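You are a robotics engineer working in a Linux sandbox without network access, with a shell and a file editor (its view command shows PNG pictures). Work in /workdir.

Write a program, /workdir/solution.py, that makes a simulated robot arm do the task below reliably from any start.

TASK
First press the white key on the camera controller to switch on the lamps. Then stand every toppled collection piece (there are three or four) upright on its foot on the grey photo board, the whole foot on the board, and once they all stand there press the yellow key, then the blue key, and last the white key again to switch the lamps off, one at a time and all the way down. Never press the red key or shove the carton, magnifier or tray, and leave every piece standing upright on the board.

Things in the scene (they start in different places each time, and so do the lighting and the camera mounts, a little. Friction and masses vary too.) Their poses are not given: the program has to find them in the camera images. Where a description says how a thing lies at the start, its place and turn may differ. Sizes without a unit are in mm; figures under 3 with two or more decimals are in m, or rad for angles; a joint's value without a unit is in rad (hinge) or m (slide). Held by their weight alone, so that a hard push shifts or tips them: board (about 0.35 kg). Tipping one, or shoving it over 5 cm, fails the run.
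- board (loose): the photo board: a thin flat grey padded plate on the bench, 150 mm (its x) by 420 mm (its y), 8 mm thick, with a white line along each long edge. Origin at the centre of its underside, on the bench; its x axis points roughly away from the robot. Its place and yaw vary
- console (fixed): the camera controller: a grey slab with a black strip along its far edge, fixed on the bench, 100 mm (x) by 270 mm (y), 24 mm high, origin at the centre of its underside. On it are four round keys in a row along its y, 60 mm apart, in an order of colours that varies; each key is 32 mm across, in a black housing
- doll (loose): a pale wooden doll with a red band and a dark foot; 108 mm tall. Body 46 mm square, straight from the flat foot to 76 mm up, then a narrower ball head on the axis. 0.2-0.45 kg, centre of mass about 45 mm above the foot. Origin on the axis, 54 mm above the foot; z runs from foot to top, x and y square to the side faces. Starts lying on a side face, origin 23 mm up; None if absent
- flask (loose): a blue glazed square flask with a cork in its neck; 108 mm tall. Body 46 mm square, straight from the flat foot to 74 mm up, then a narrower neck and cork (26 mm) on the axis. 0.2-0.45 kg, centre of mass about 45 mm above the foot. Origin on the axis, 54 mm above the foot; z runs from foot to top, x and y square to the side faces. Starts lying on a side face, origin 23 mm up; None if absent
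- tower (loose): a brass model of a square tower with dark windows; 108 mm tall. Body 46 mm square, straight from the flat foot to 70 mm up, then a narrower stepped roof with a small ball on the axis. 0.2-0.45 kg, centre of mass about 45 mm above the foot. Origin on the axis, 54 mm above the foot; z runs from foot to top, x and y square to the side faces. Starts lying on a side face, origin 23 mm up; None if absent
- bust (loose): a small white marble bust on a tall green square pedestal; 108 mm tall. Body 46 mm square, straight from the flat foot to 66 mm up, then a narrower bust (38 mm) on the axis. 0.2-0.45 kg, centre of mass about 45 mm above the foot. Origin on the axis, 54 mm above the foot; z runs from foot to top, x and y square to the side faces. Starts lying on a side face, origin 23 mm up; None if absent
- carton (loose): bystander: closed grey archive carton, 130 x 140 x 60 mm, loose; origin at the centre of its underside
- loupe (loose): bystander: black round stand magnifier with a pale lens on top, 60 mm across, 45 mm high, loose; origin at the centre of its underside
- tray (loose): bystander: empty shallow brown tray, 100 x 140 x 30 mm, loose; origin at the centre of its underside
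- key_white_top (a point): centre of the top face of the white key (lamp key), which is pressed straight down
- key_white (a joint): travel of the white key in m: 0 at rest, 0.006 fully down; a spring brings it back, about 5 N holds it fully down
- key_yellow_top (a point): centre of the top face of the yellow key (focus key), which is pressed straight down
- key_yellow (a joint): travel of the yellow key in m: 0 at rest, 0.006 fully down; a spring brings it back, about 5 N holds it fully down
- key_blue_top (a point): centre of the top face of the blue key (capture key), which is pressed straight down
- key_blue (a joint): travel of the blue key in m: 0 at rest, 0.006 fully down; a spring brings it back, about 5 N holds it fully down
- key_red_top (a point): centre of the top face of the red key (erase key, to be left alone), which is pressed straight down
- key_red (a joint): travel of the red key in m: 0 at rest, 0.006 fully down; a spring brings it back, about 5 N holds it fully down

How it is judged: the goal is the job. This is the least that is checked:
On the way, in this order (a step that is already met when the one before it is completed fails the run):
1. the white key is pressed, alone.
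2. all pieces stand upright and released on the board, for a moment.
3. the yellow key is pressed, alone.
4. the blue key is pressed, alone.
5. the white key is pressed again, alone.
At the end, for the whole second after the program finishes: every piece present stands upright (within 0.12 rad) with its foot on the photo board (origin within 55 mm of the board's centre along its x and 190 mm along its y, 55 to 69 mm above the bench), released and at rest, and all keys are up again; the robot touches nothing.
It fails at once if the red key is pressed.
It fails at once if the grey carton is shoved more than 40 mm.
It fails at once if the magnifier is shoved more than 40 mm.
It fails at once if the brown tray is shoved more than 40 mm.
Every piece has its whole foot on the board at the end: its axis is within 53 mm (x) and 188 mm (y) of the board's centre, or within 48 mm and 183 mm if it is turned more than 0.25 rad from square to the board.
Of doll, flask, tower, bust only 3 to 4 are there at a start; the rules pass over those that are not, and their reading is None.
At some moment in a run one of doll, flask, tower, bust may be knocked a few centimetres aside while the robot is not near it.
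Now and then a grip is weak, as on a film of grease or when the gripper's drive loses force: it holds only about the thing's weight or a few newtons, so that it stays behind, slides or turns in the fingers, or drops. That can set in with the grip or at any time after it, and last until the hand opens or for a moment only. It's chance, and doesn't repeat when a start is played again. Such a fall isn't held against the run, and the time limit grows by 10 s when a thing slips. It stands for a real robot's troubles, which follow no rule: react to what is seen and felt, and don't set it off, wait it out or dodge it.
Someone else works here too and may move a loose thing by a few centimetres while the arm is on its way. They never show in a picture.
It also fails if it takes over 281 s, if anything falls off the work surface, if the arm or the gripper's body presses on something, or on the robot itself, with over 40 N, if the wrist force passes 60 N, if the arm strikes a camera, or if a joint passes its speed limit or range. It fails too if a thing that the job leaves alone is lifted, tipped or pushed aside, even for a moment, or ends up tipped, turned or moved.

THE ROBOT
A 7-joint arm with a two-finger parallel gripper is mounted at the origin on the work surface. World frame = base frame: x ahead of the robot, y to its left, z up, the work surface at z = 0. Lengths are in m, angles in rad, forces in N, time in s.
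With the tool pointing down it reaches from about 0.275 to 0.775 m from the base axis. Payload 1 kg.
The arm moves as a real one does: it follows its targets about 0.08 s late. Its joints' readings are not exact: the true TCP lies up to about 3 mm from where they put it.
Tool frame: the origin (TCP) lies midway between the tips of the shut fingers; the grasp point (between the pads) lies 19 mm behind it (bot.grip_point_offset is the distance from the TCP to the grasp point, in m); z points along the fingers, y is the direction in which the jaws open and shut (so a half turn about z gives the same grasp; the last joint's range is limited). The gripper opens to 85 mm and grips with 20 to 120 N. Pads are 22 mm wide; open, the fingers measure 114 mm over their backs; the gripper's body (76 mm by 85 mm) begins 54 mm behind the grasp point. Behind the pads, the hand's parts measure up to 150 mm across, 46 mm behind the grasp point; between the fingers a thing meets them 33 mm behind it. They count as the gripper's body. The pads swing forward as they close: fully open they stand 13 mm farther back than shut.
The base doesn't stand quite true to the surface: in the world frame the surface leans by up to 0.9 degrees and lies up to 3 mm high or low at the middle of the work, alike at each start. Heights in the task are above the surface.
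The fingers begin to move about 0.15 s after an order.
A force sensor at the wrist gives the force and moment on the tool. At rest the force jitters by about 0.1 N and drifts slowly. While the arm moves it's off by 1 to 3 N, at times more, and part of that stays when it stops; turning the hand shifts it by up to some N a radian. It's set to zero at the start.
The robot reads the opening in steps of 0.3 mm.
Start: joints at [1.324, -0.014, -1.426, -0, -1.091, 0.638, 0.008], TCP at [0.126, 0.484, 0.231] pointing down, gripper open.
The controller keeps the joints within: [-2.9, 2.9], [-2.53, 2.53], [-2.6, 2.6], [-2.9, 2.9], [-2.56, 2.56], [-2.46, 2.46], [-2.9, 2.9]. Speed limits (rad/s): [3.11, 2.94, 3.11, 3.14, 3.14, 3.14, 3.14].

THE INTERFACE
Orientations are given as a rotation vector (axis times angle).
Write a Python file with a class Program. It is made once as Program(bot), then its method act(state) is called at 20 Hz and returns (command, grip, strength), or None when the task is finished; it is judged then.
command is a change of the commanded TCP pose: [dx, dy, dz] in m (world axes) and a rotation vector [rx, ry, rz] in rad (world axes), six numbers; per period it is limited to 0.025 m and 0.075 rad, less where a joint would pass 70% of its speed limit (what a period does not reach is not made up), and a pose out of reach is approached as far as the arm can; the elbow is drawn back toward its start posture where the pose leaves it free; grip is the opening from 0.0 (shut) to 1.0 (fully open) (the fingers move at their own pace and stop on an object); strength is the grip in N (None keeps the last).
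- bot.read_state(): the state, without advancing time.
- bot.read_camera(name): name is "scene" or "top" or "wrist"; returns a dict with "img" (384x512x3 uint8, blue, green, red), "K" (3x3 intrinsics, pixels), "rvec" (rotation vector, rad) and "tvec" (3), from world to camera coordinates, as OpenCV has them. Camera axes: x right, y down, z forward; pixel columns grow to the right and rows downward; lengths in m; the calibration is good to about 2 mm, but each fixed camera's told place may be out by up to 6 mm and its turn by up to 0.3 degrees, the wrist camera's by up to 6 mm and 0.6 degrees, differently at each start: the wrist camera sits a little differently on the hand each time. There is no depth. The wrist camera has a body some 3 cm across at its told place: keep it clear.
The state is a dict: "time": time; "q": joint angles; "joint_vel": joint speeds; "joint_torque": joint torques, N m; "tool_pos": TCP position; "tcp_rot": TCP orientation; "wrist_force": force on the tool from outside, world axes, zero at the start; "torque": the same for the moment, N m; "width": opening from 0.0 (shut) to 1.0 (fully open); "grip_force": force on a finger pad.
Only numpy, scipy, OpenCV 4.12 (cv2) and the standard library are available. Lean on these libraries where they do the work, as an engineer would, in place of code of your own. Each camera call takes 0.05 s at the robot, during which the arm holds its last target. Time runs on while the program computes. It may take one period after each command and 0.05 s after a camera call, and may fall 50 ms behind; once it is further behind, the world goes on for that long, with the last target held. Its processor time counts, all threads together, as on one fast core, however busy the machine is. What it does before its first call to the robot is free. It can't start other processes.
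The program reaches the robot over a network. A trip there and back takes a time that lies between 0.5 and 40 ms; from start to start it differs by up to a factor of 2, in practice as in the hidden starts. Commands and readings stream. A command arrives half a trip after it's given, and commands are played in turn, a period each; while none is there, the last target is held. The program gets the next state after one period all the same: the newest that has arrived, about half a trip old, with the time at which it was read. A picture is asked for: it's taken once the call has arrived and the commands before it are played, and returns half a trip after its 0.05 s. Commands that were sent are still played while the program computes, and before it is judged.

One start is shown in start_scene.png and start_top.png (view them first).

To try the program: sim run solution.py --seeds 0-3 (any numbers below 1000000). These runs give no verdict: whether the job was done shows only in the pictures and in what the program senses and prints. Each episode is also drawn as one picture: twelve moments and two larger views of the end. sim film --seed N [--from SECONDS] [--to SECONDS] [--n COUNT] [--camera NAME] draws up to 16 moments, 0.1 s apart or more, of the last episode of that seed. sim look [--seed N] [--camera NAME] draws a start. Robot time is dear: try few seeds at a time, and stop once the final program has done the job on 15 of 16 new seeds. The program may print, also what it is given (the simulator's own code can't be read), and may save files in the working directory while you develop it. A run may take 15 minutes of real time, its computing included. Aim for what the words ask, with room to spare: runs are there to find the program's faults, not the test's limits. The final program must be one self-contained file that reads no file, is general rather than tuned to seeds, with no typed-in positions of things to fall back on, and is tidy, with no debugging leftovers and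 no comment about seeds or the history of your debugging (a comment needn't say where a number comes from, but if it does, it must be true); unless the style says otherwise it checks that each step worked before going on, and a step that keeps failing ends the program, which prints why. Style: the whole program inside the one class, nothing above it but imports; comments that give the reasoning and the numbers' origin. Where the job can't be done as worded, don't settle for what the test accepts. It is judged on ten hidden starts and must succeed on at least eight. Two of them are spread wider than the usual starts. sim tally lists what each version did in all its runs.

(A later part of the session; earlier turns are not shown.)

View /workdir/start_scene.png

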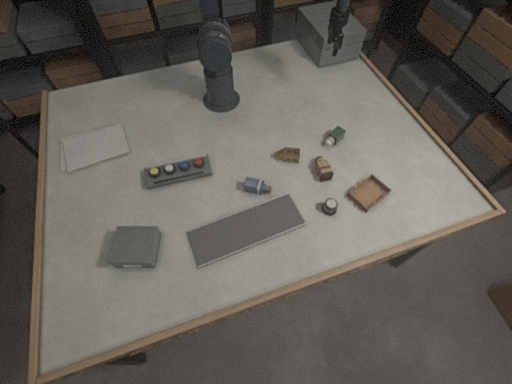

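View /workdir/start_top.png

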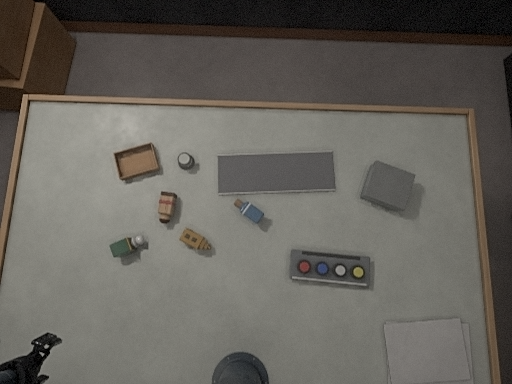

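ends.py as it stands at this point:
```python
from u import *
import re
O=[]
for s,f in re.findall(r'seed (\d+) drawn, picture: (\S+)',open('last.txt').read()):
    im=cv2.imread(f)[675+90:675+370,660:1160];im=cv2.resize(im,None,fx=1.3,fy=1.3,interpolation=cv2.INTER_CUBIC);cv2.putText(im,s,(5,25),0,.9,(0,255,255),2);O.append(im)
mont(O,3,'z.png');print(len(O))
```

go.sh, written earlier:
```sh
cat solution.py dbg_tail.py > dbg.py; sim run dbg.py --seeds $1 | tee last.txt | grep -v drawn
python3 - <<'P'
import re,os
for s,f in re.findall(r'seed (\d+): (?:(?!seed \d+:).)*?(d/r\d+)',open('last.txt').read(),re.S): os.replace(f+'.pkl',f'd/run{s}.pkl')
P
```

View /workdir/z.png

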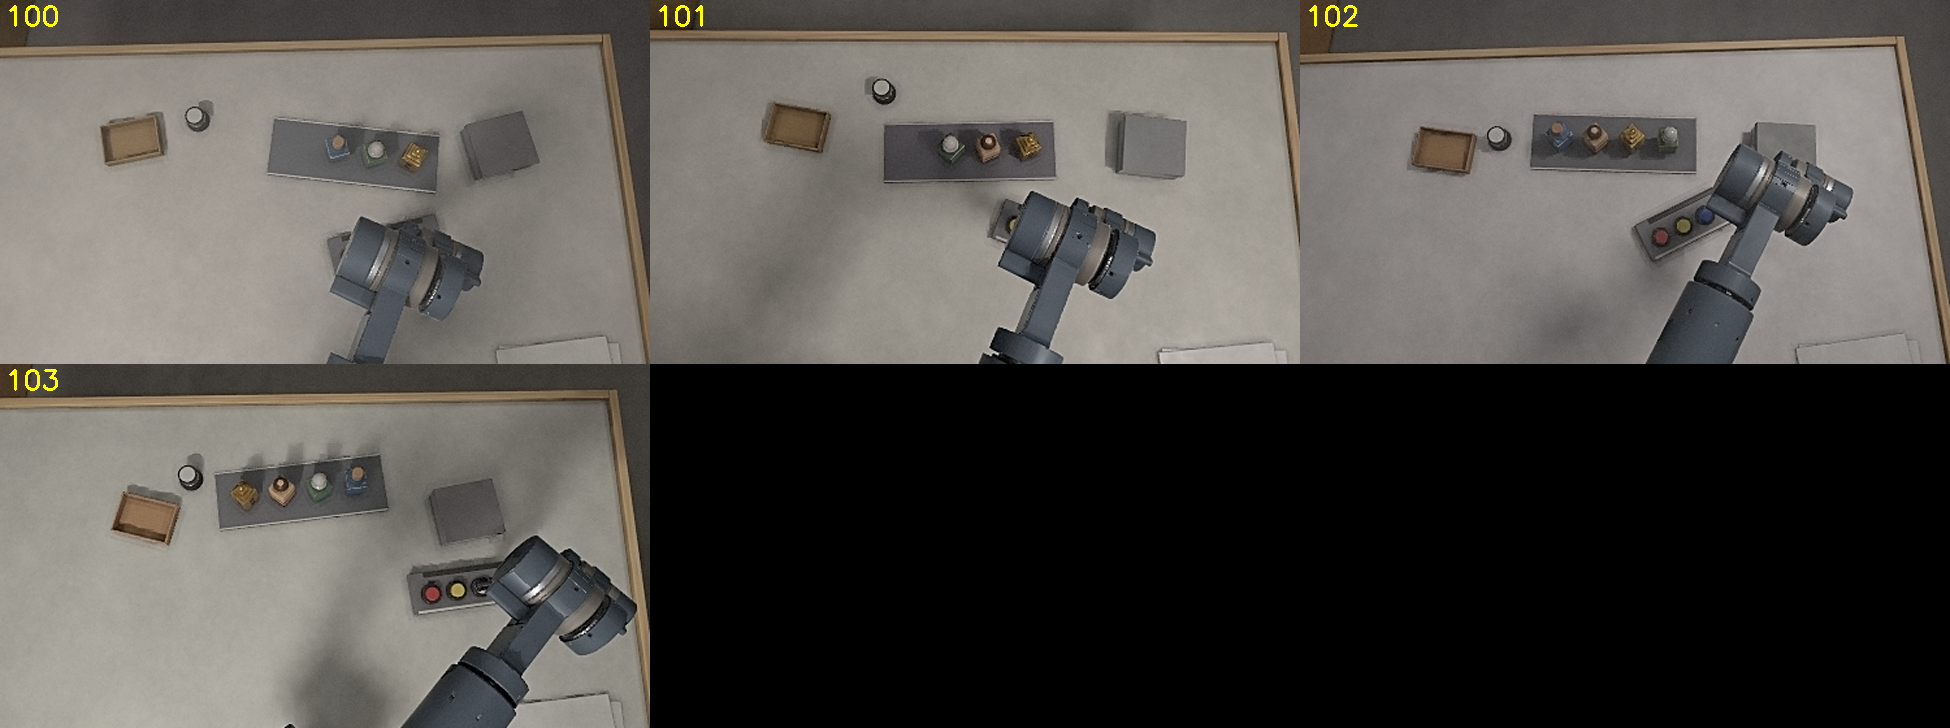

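```bash
cd /workdir && md5sum solution.py && sim run solution.py --seeds 104-107 | tee last.txt; python3 ends.py
```

```text
292eac720a6609f5554f877f02824079  solution.py
seed 104: ran (119.15 s, 8.62 s of it while the program computed)
  peaks (forces smoothed over 0.04 s; joint_speed as a share of its limit): {'wrist_N': 20.05, 'joint_speed': 0.53}; upsets: ['flask knocked at 29.1 s']
  printed:
    74 s, flask: lost hold of it
    Done at 117 s: 3 pieces stand on the board.
seed 105: ran (130.19 s, 10.38 s of it while the program computed)
  peaks (forces smoothed over 0.04 s; joint_speed as a share of its limit): {'wrist_N': 18.55, 'joint_speed': 0.54}; upsets: ['doll was moved 29 mm at 19.5 s', 'flask knocked at 29.1 s']
  printed:
    80 s, flask: no safe grip
    Done at 128 s: 4 pieces stand on the board.
seed 106: ran (120.47 s, 9.97 s of it while the program computed)
  peaks (forces smoothed over 0.04 s; joint_speed as a share of its limit): {'wrist_N': 16.73, 'joint_speed': 0.52}; upsets: ['flask knocked at 56.3 s']
  printed:
    Done at 119 s: 3 pieces stand on the board.
seed 107: ran (114.06 s, 7.52 s of it while the program computed)
  peaks (forces smoothed over 0.04 s; joint_speed as a share of its limit): {'wrist_N': 19.65, 'joint_speed': 0.56}; upsets: ['tower knocked at 51.3 s']
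  printed:
    30 s, tower: lost hold of it
    Done at 112 s: 3 pieces stand on the board.
seed 104 drawn, picture: /workdir/pics/film_44_104.png
seed 105 drawn, picture: /workdir/pics/film_44_105.png
seed 106 drawn, picture: /workdir/pics/film_44_106.png
seed 107 drawn, picture: /workdir/pics/film_44_107.png
4 run
4
```

View /workdir/z.png

```bash
cd /workdir && sim film --seed 104 --from 66 --to 74 --n 16 --camera scene; sim film --seed 107 --from 23 --to 30 --n 16 --camera scene; sim film --seed 105 --from 72 --to 94 --n 16 --camera top
```

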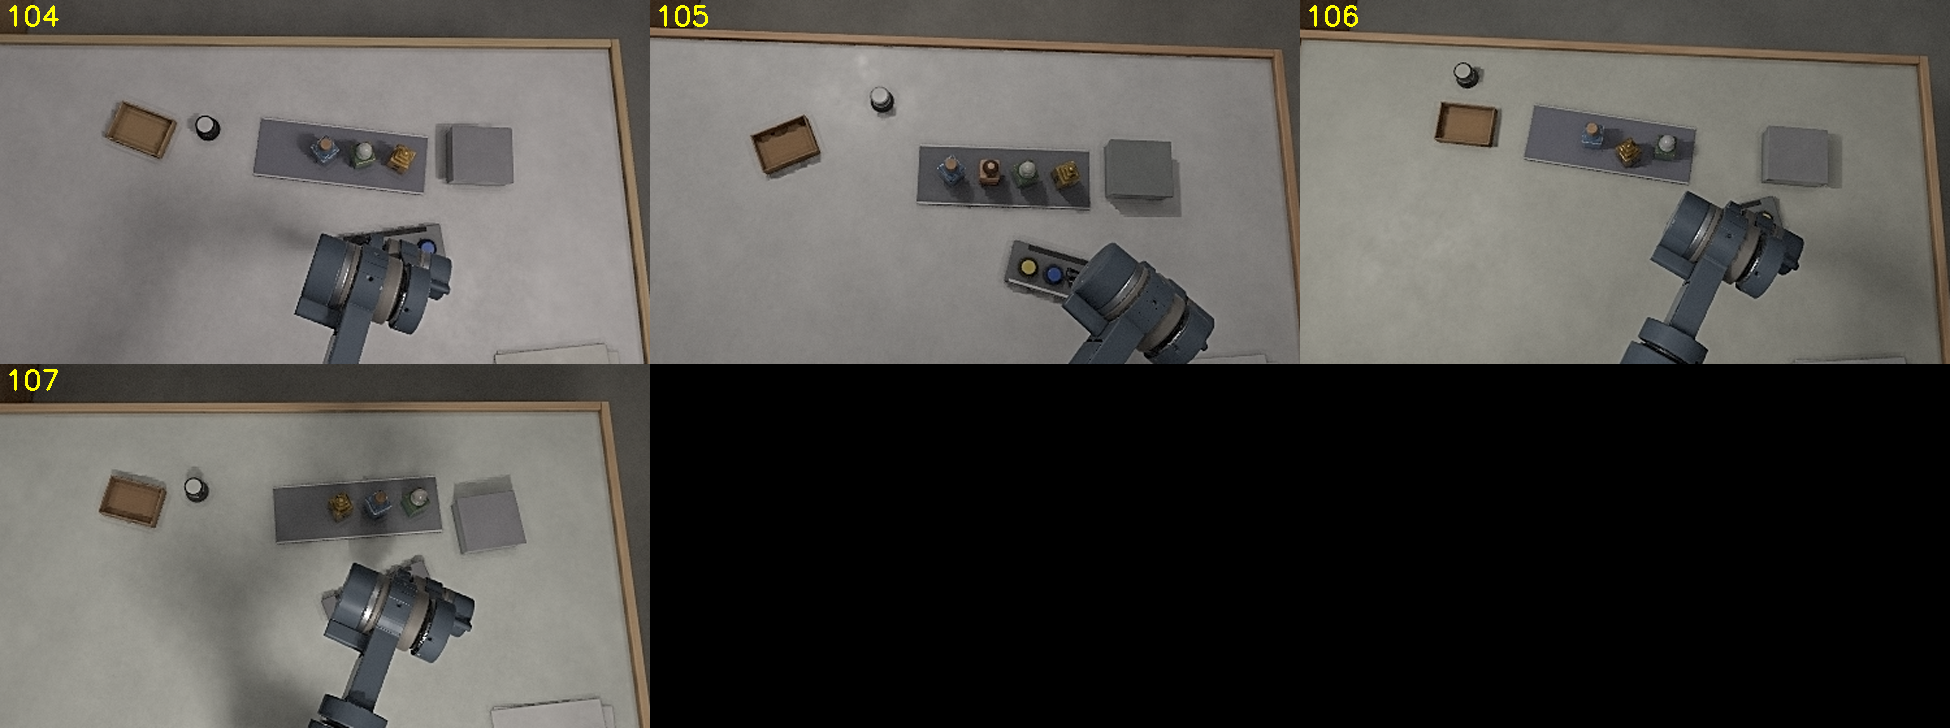

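```text
picture: /workdir/pics/part_0_104.png
picture: /workdir/pics/part_1_107.png
picture: /workdir/pics/part_2_105.png
```

View /workdir/pics/part_0_104.png

View /workdir/pics/part_1_107.png

View /workdir/pics/part_2_105.png

View /workdir/pics/film_44_106.png

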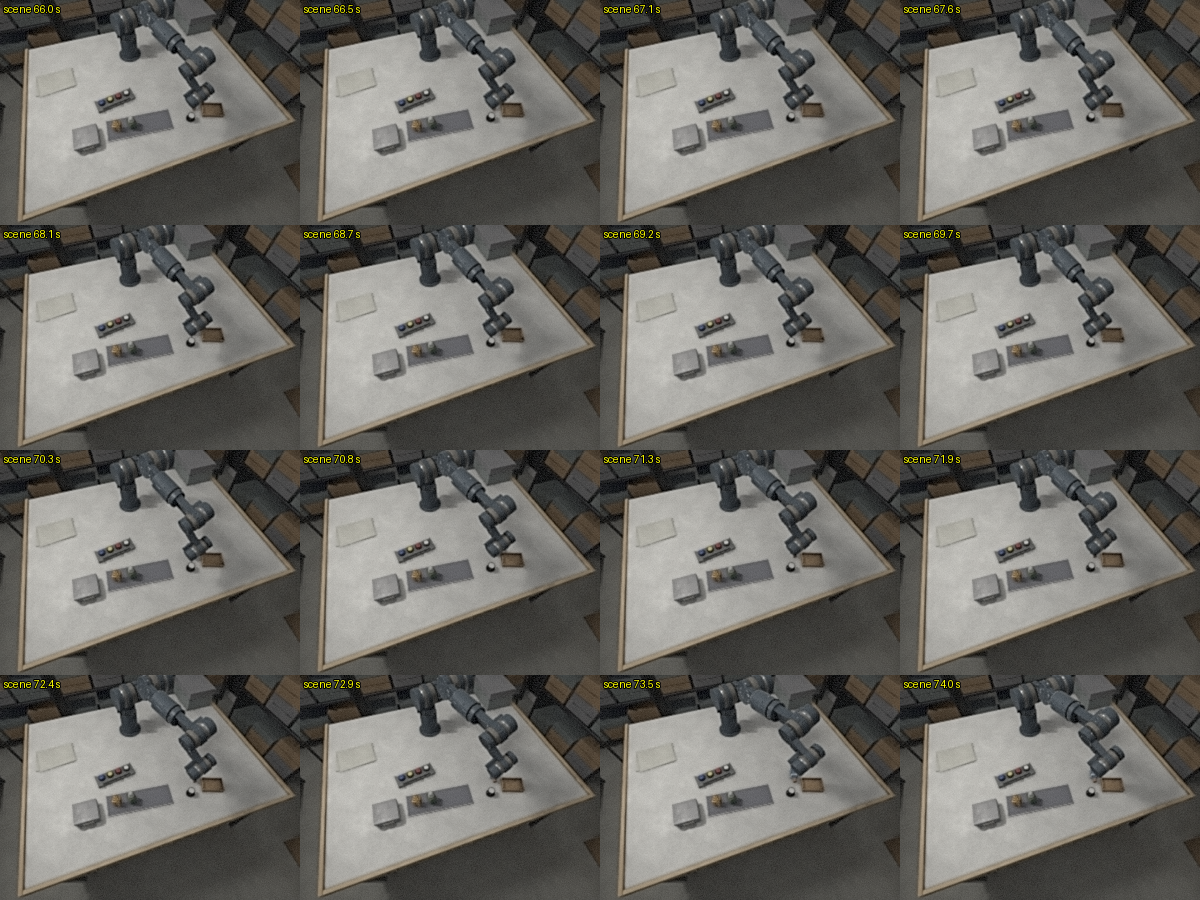

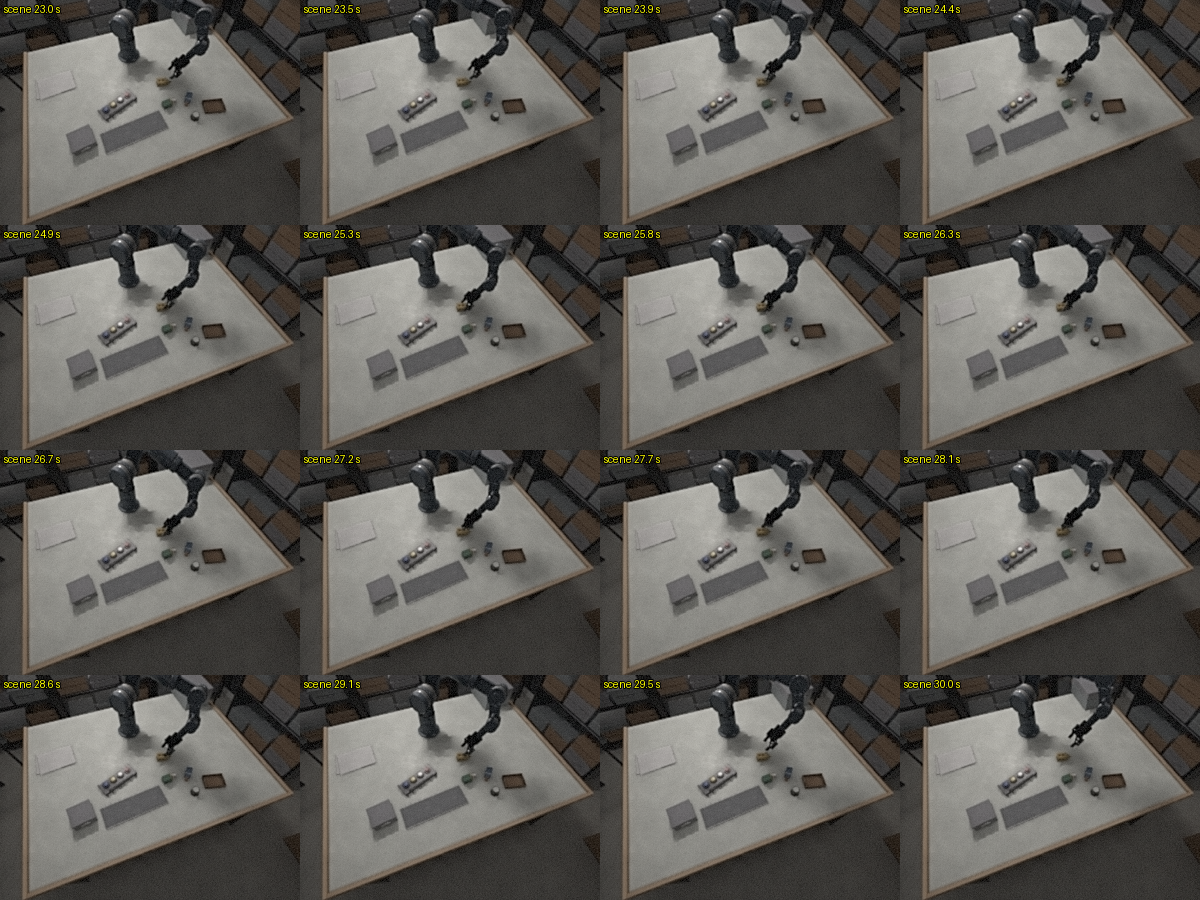

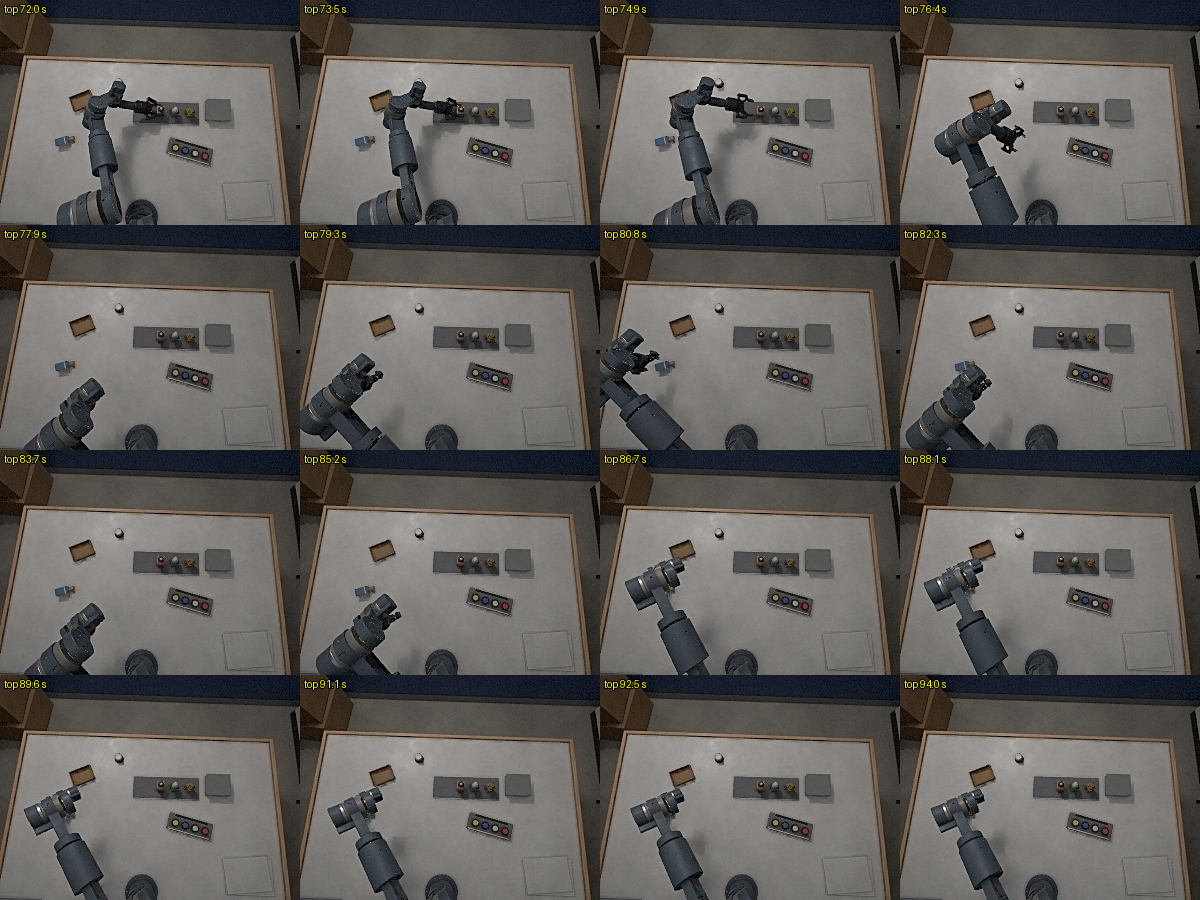

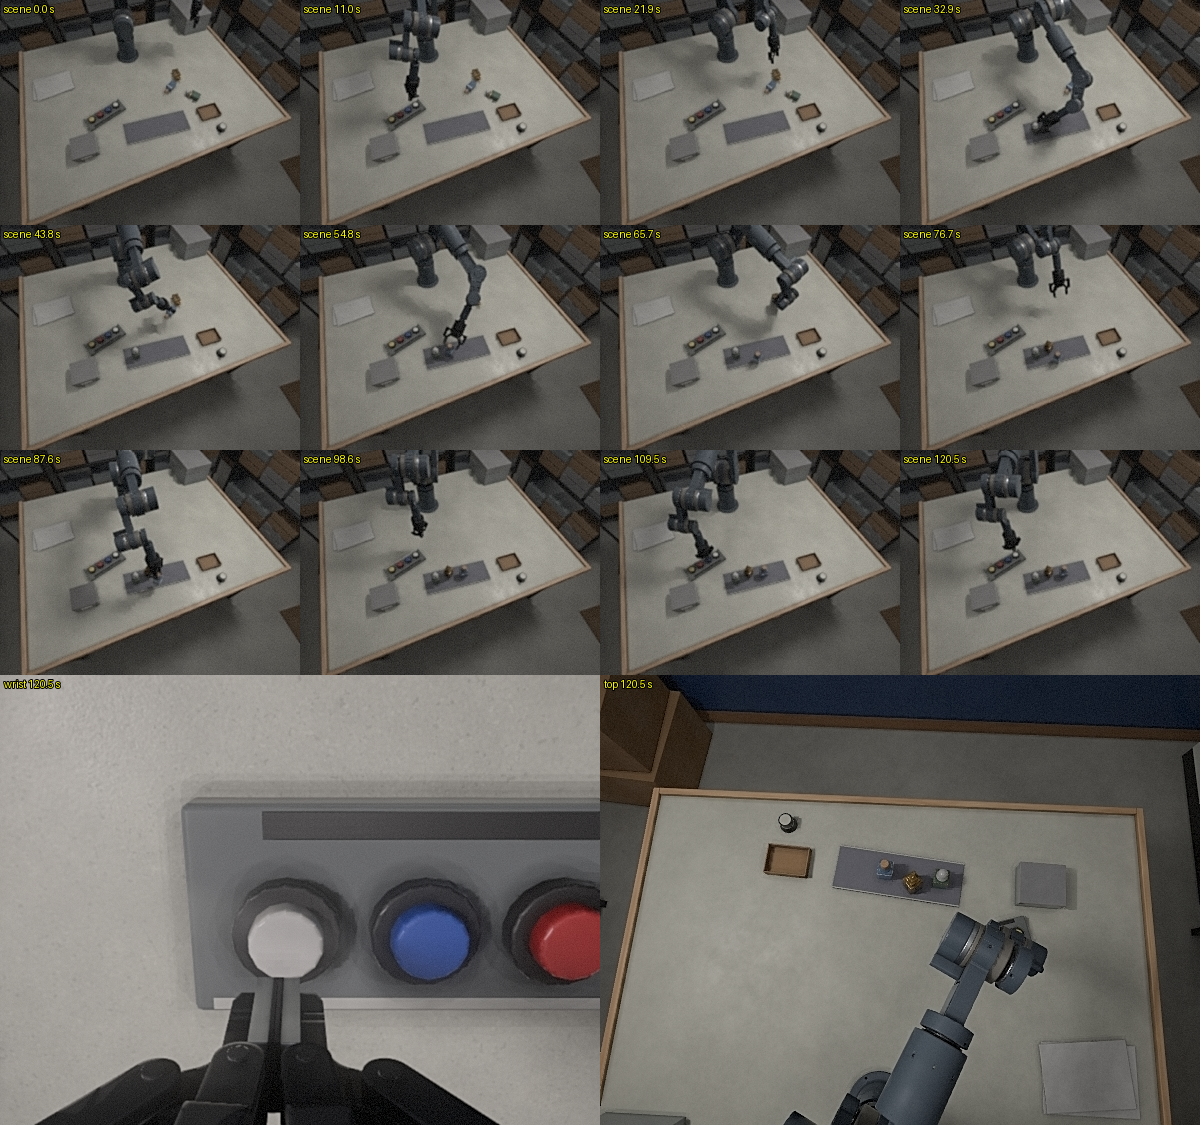

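```bash
cd /workdir && sim film --seed 104 --from 68.5 --to 73 --n 8 --camera wrist; sim film --seed 107 --from 25.5 --to 29.2 --n 8 --camera wrist; python3 -c "
import cv2,glob,os,numpy as np
fs=sorted(glob.glob('pics/part_*'),key=os.path.getmtime)[-2:];cv2.imwrite('w.png',np.vstack([cv2.imread(f) for f in fs]))"; sim run solution.py --seeds 108-111 | tee last.txt; python3 ends.py
```

```text
picture: /workdir/pics/part_3_104.png
picture: /workdir/pics/part_4_107.png
seed 108: ran (139.64 s, 12.42 s of it while the program computed)
  peaks (forces smoothed over 0.04 s; joint_speed as a share of its limit): {'wrist_N': 19.06, 'joint_speed': 0.52}; upsets: ['doll was moved 27 mm at 22.4 s', 'flask knocked at 67.0 s']
  printed:
    Done at 138 s: 4 pieces stand on the board.
seed 109: ran (103.9 s, 7.33 s of it while the program computed)
  peaks (forces smoothed over 0.04 s; joint_speed as a share of its limit): {'wrist_N': 17.33, 'joint_speed': 0.56}
  printed:
    Done at 102 s: 3 pieces stand on the board.
seed 110: ran (112.36 s, 9.18 s of it while the program computed)
  peaks (forces smoothed over 0.04 s; joint_speed as a share of its limit): {'wrist_N': 16.06, 'joint_speed': 0.53}; upsets: ['tower knocked at 48.8 s']
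  printed:
    Done at 110 s: 3 pieces stand on the board.
seed 111: ran (103.15 s, 7.66 s of it while the program computed)
  peaks (forces smoothed over 0.04 s; joint_speed as a share of its limit): {'wrist_N': 14.44, 'joint_speed': 0.56}; upsets: ['doll knocked at 12.8 s']
  printed:
    Done at 101 s: 3 pieces stand on the board.
seed 108 drawn, picture: /workdir/pics/film_48_108.png
seed 109 drawn, picture: /workdir/pics/film_48_109.png
seed 110 drawn, picture: /workdir/pics/film_48_110.png
seed 111 drawn, picture: /workdir/pics/film_48_111.png
4 run
4
```

View /workdir/w.png

View /workdir/z.png

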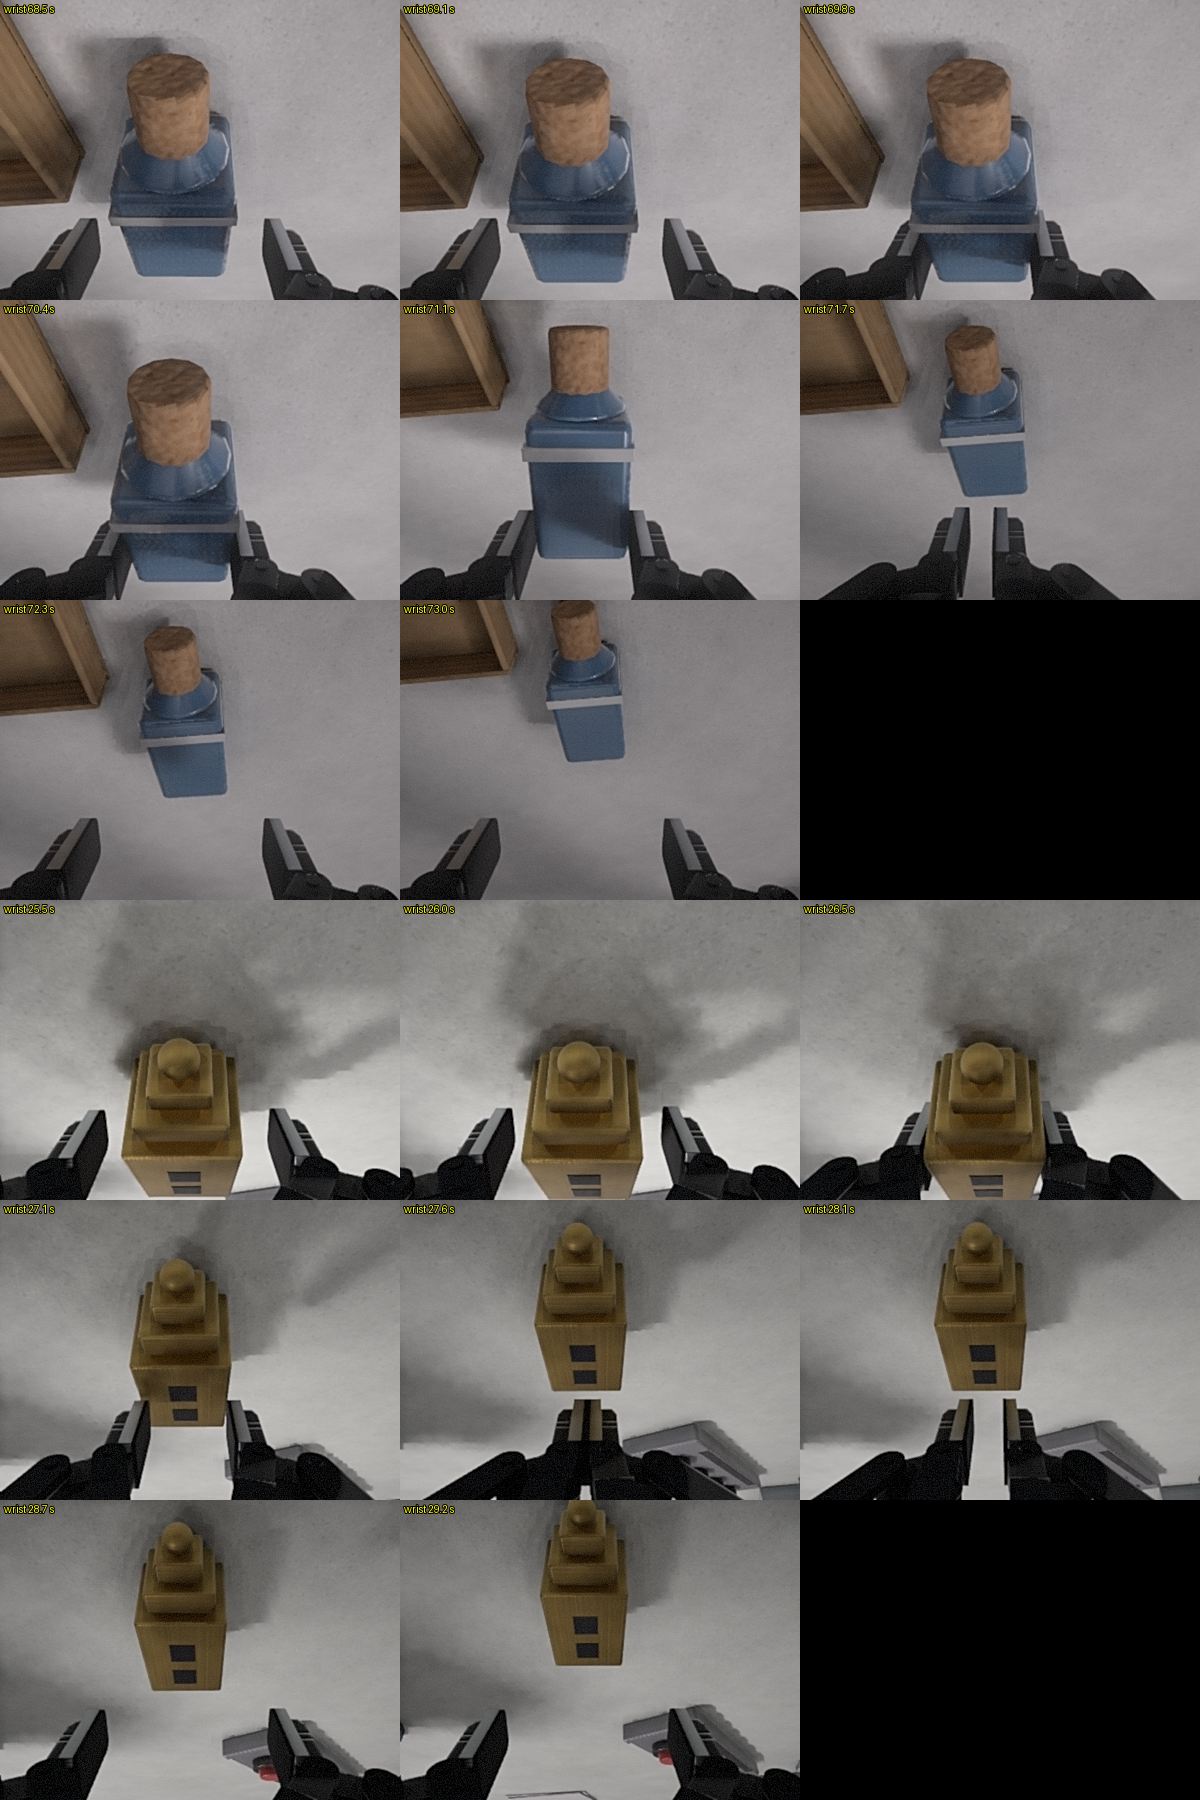

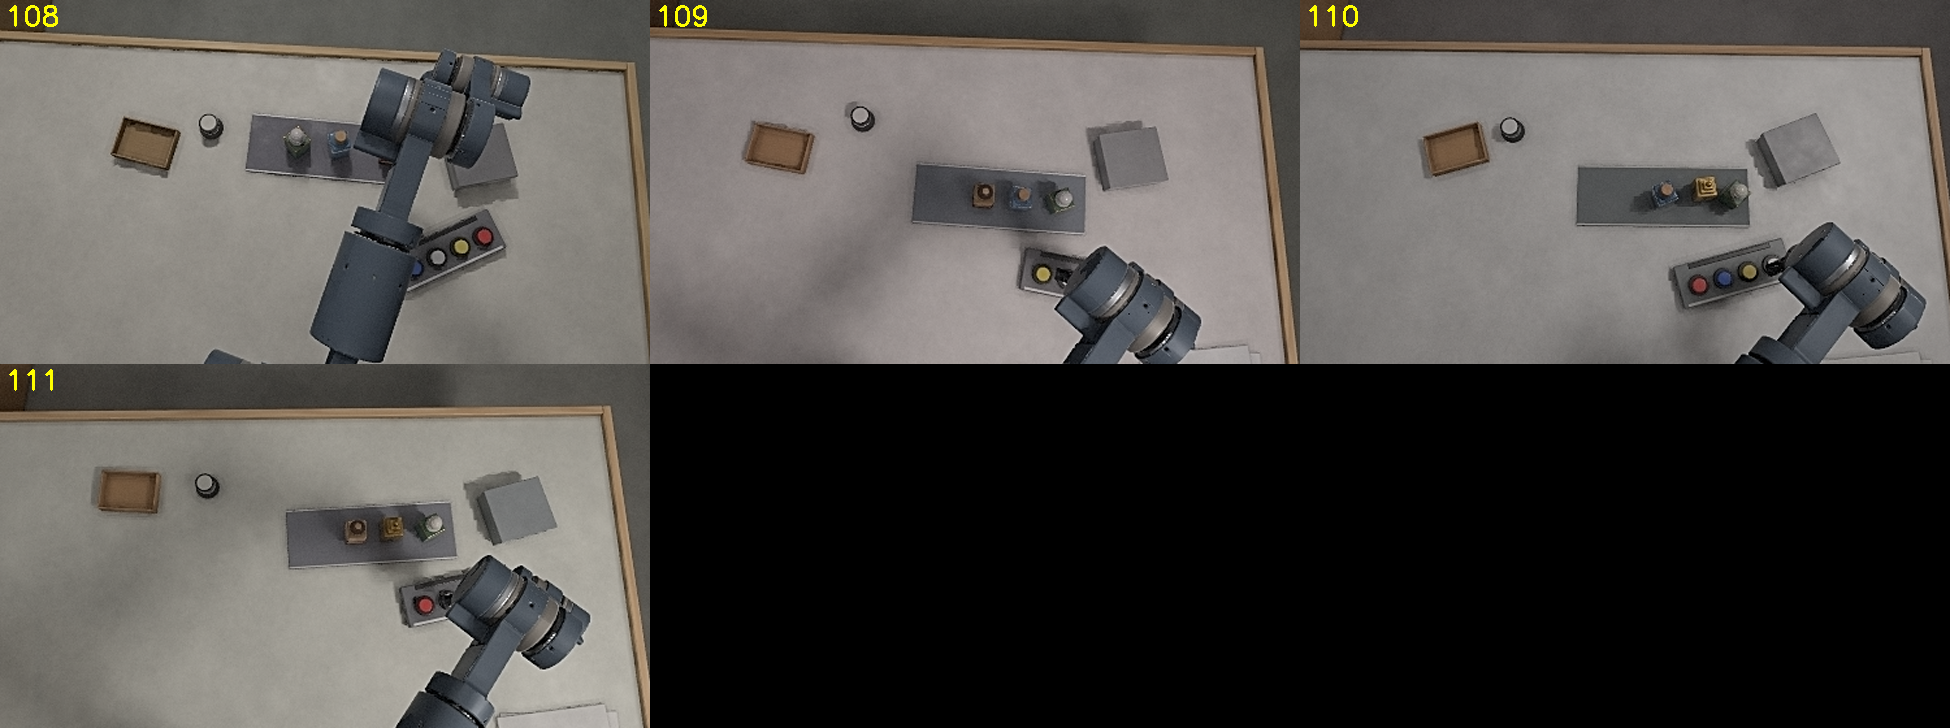

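```bash
cd /workdir && sim film --seed 108 --from 108 --to 139 --n 16 --camera top; sim film --seed 110 --from 111 --to 111 --n 1 --camera top; sim film --seed 110 --from 111 --to 111 --n 1 --camera scene;  sim film --seed 110 --from 46 --to 90 --n 12 --camera top
```

View /workdir/pics/film_48_108.png

```text
picture: /workdir/pics/part_5_108.png
picture: /workdir/pics/part_6_110.png
picture: /workdir/pics/part_7_110.png
picture: /workdir/pics/part_8_110.png
```

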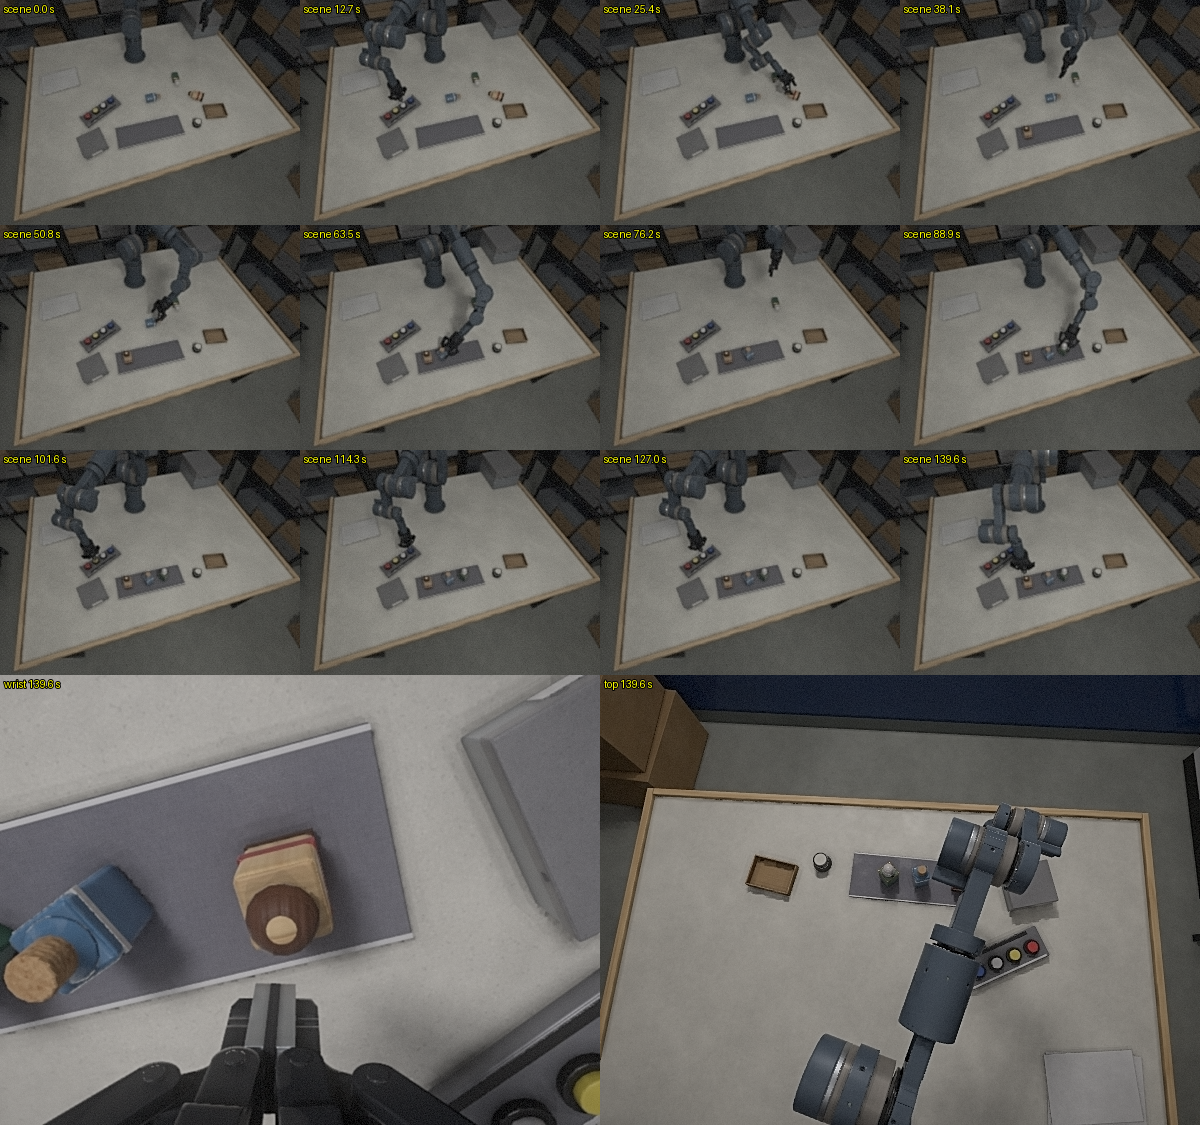

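```bash
cd /workdir && python3 -c "
import cv2,numpy as np
a=cv2.imread('pics/part_6_110.png');b=cv2.imread('pics/part_7_110.png');print(a.shape,b.shape)
f=cv2.imread('pics/film_48_110.png')[675:,600:]
cv2.imwrite('w.png',cv2.resize(f[190:290,260:430],None,fx=7,fy=7,interpolation=cv2.INTER_CUBIC))"; cat go.sh dbg_tail.py; sed -n 1,60p off.py
```

View /workdir/w.png

View /workdir/pics/part_5_108.png

```text
(450, 1200, 3) (450, 1200, 3)
cat solution.py dbg_tail.py > dbg.py; sim run dbg.py --seeds $1 | tee last.txt | grep -v drawn
python3 - <<'P'
import re,os
for s,f in re.findall(r'seed (\d+): (?:(?!seed \d+:).)*?(d/r\d+)',open('last.txt').read(),re.S): os.system(f'cat {f}_*.part > d/run{s}.pkl; rm {f}_*.part')
P

import pickle, time, os
np.set_printoptions(suppress=True,precision=4,linewidth=170)
Base=Program
class Program(Base):
    def __init__(s,bot):
        s.log=[];s.shots=[];s.txt=[];s.ev=[]
        class B:
            grip_point_offset=bot.grip_point_offset
            def read_state(b): return bot.read_state()
            def read_camera(b,n):
                c=bot.read_camera(n); s.shots.append((n,c,s.state)); return c
        super().__init__(B())
    def say(s,*a): s.txt.append('%6.1f '%s.state['time']+' '.join(str(x) for x in a))
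    def mark(s,kind,n,extra=None): s.ev.append((kind,s.state['time'],list(range(len(s.shots)-n,len(s.shots))),dict(s.things),s.mount,dict(s.camera_shift),s.plane,extra))
    def act(s,st):
        try: r=super().act(st)
        except Exception:
            import traceback; print(traceback.format_exc()); r=None
        s.log.append((st,s.pose,s.opening,s.lag()))
        if r is None or len(s.log)%200==0:
            f='d/r%d'%s.shots[0][1]['img'].sum()
            if len(s.log)<=200: print(f)
            n=getattr(s,'ns',(0,0))
            with open(f+'_%05d.part'%n[0],'wb') as o: pickle.dump((s.log[n[0]:],s.shots[n[1]:],s.ev,s.txt),o)
            s.ns=(len(s.log),len(s.shots))
        return r
    def survey(s):
        super().survey(); s.mark('survey',2); s.say('survey',{n:(s.on_board(p).round(3).tolist() if not p[4] else p[[0,1,3]].round(3).tolist()) for n,p in s.things.items() if n in s.PIECES})
    def solve_mount(s,v):
        r=super().solve_mount(v); s.say('mount',r,[len(s.key_pixels(x)) for x in v],s.mount[:3,3]-s.told_mount[:3,3],s.things['console']); s.mark('cal',3); return r
    def note_bench(s,xy,h,e):
        super().note_bench(xy,h,e); s.say('bench',xy[:2],round(h,4),s.plane)
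    def check_moved(s):
        o=dict(s.things); r=super().check_moved()
        if r: s.mark('moved',2); s.say('MOVED',{n:s.things[n]-o[n] for n in o if o[n] is not s.things[n]})
        return r
    def look_closely(s,n):
        o=s.things[n]; r=super().look_closely(n); s.mark('close',1,n); s.say('close',n,r,s.things[n]-o); return r
    def look_at_load(s,n,h):
        k=len(s.shots); r=super().look_at_load(n,h); s.mark('load',len(s.shots)-k,(n,h,r)); s.say('load',n,'same' if r is h else 'GONE' if r is None else ('SLIP',r-h),'w %.4f F %.0f'%(s.width(),s.state['grip_force'])); return r
    def plan(s,n):
        g=super().plan(n); s.say('plan',n,g and (round(float(g.cost),1),round(float(g.gap),4),g.opening,g.hand,getattr(g,'to_board',0),g.pull)); return g
    def travel(s,g,l=None):
        t=s.state['time']; r=yield from super().travel(g,l); s.say('travel',r,g.round(2),'%.1fs'%(s.state['time']-t),'lag',s.lag()); return r
    def feel_down(s,*a):
        r=yield from super().feel_down(*a); s.say('feel',r[0],len(r[1]),r[1][-1,0].round(4),(r[1][-20::2,1]-r[1][0,1]).round(1)); return r
from u import *
import time
np.set_printoptions(suppress=True,precision=4,linewidth=170)
import os
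src=''.join(open(f).read() for f in ('a_head.py','d_init.py','b_geo.py','c_vis.py'))+'    def job(self): yield\n' if not os.path.exists('solution.py') else open('solution.py').read()
exec(src)
class Bot:
    grip_point_offset=.0187
    def __init__(s,D): s.D=D
    def read_state(s): return s.D['st']
    def read_camera(s,n): return s.D[n]
def overlay(p,v,img,things,z=1):
    img=cv2.resize(img,None,fx=z,fy=z,interpolation=cv2.INTER_CUBIC)
    S=np.array([[z,0,(z-1)/2],[0,z,(z-1)/2],[0,0,1]])
    for n,pose in things.items():
        M=pose if np.ndim(pose)==2 else p.frame(pose)
        if n in p.models:
            c=p.draw(n,M,S@v.P,v.eye,img.shape[:2])
            e=(c!=np.roll(c,1,0))|(c!=np.roll(c,1,1)); img[e]=(0,255,255) if n!='doll' else (255,255,0)
        else:
            c=np.array([(-.5,-.5,1),(-.5,.5,1),(.5,.5,1),(.5,-.5,1)])*p.SIZES[n]
            px=p.project(v,p.transform(M,c))[0]*z+(z-1)/2
            cv2.polylines(img,[np.int32(px+.5)],True,(0,255,0))
    return img
def starts():
    L,I=pickle.load(open('d/explore.pkl','rb'))
    return [dict(I[0][2],st=I[0][1])]+[pickle.load(open(f,'rb')) for f in sorted(glob.glob('d/s*'))]
if __name__=='__main__':
  O=[]
  for D in starts():
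    p=Program(Bot(D)); t=time.time()
    oc=p.candidates
    def c(n,*a):
        r=oc(n,*a); print(n,[round(float(f[0]),2) for f in r],end=' '); return r
    p.candidates=c
    v=p.look('top'); p.things['console']=p.find_console(v); print([k for k,_ in sorted(p.key_order(v).items(),key=lambda x:x[1])])
    c2=p.find_console(p.look('scene')); p.camera_shift['scene']=(p.things['console']-c2)[:3]; print(p.camera_shift['scene'],time.time()-t)
    p.survey(); print('t',time.time()-t)
    O.append(overlay(p,v,D['top']['img'],p.things,2)[220:600,160:920])
  mont(O,2)
```

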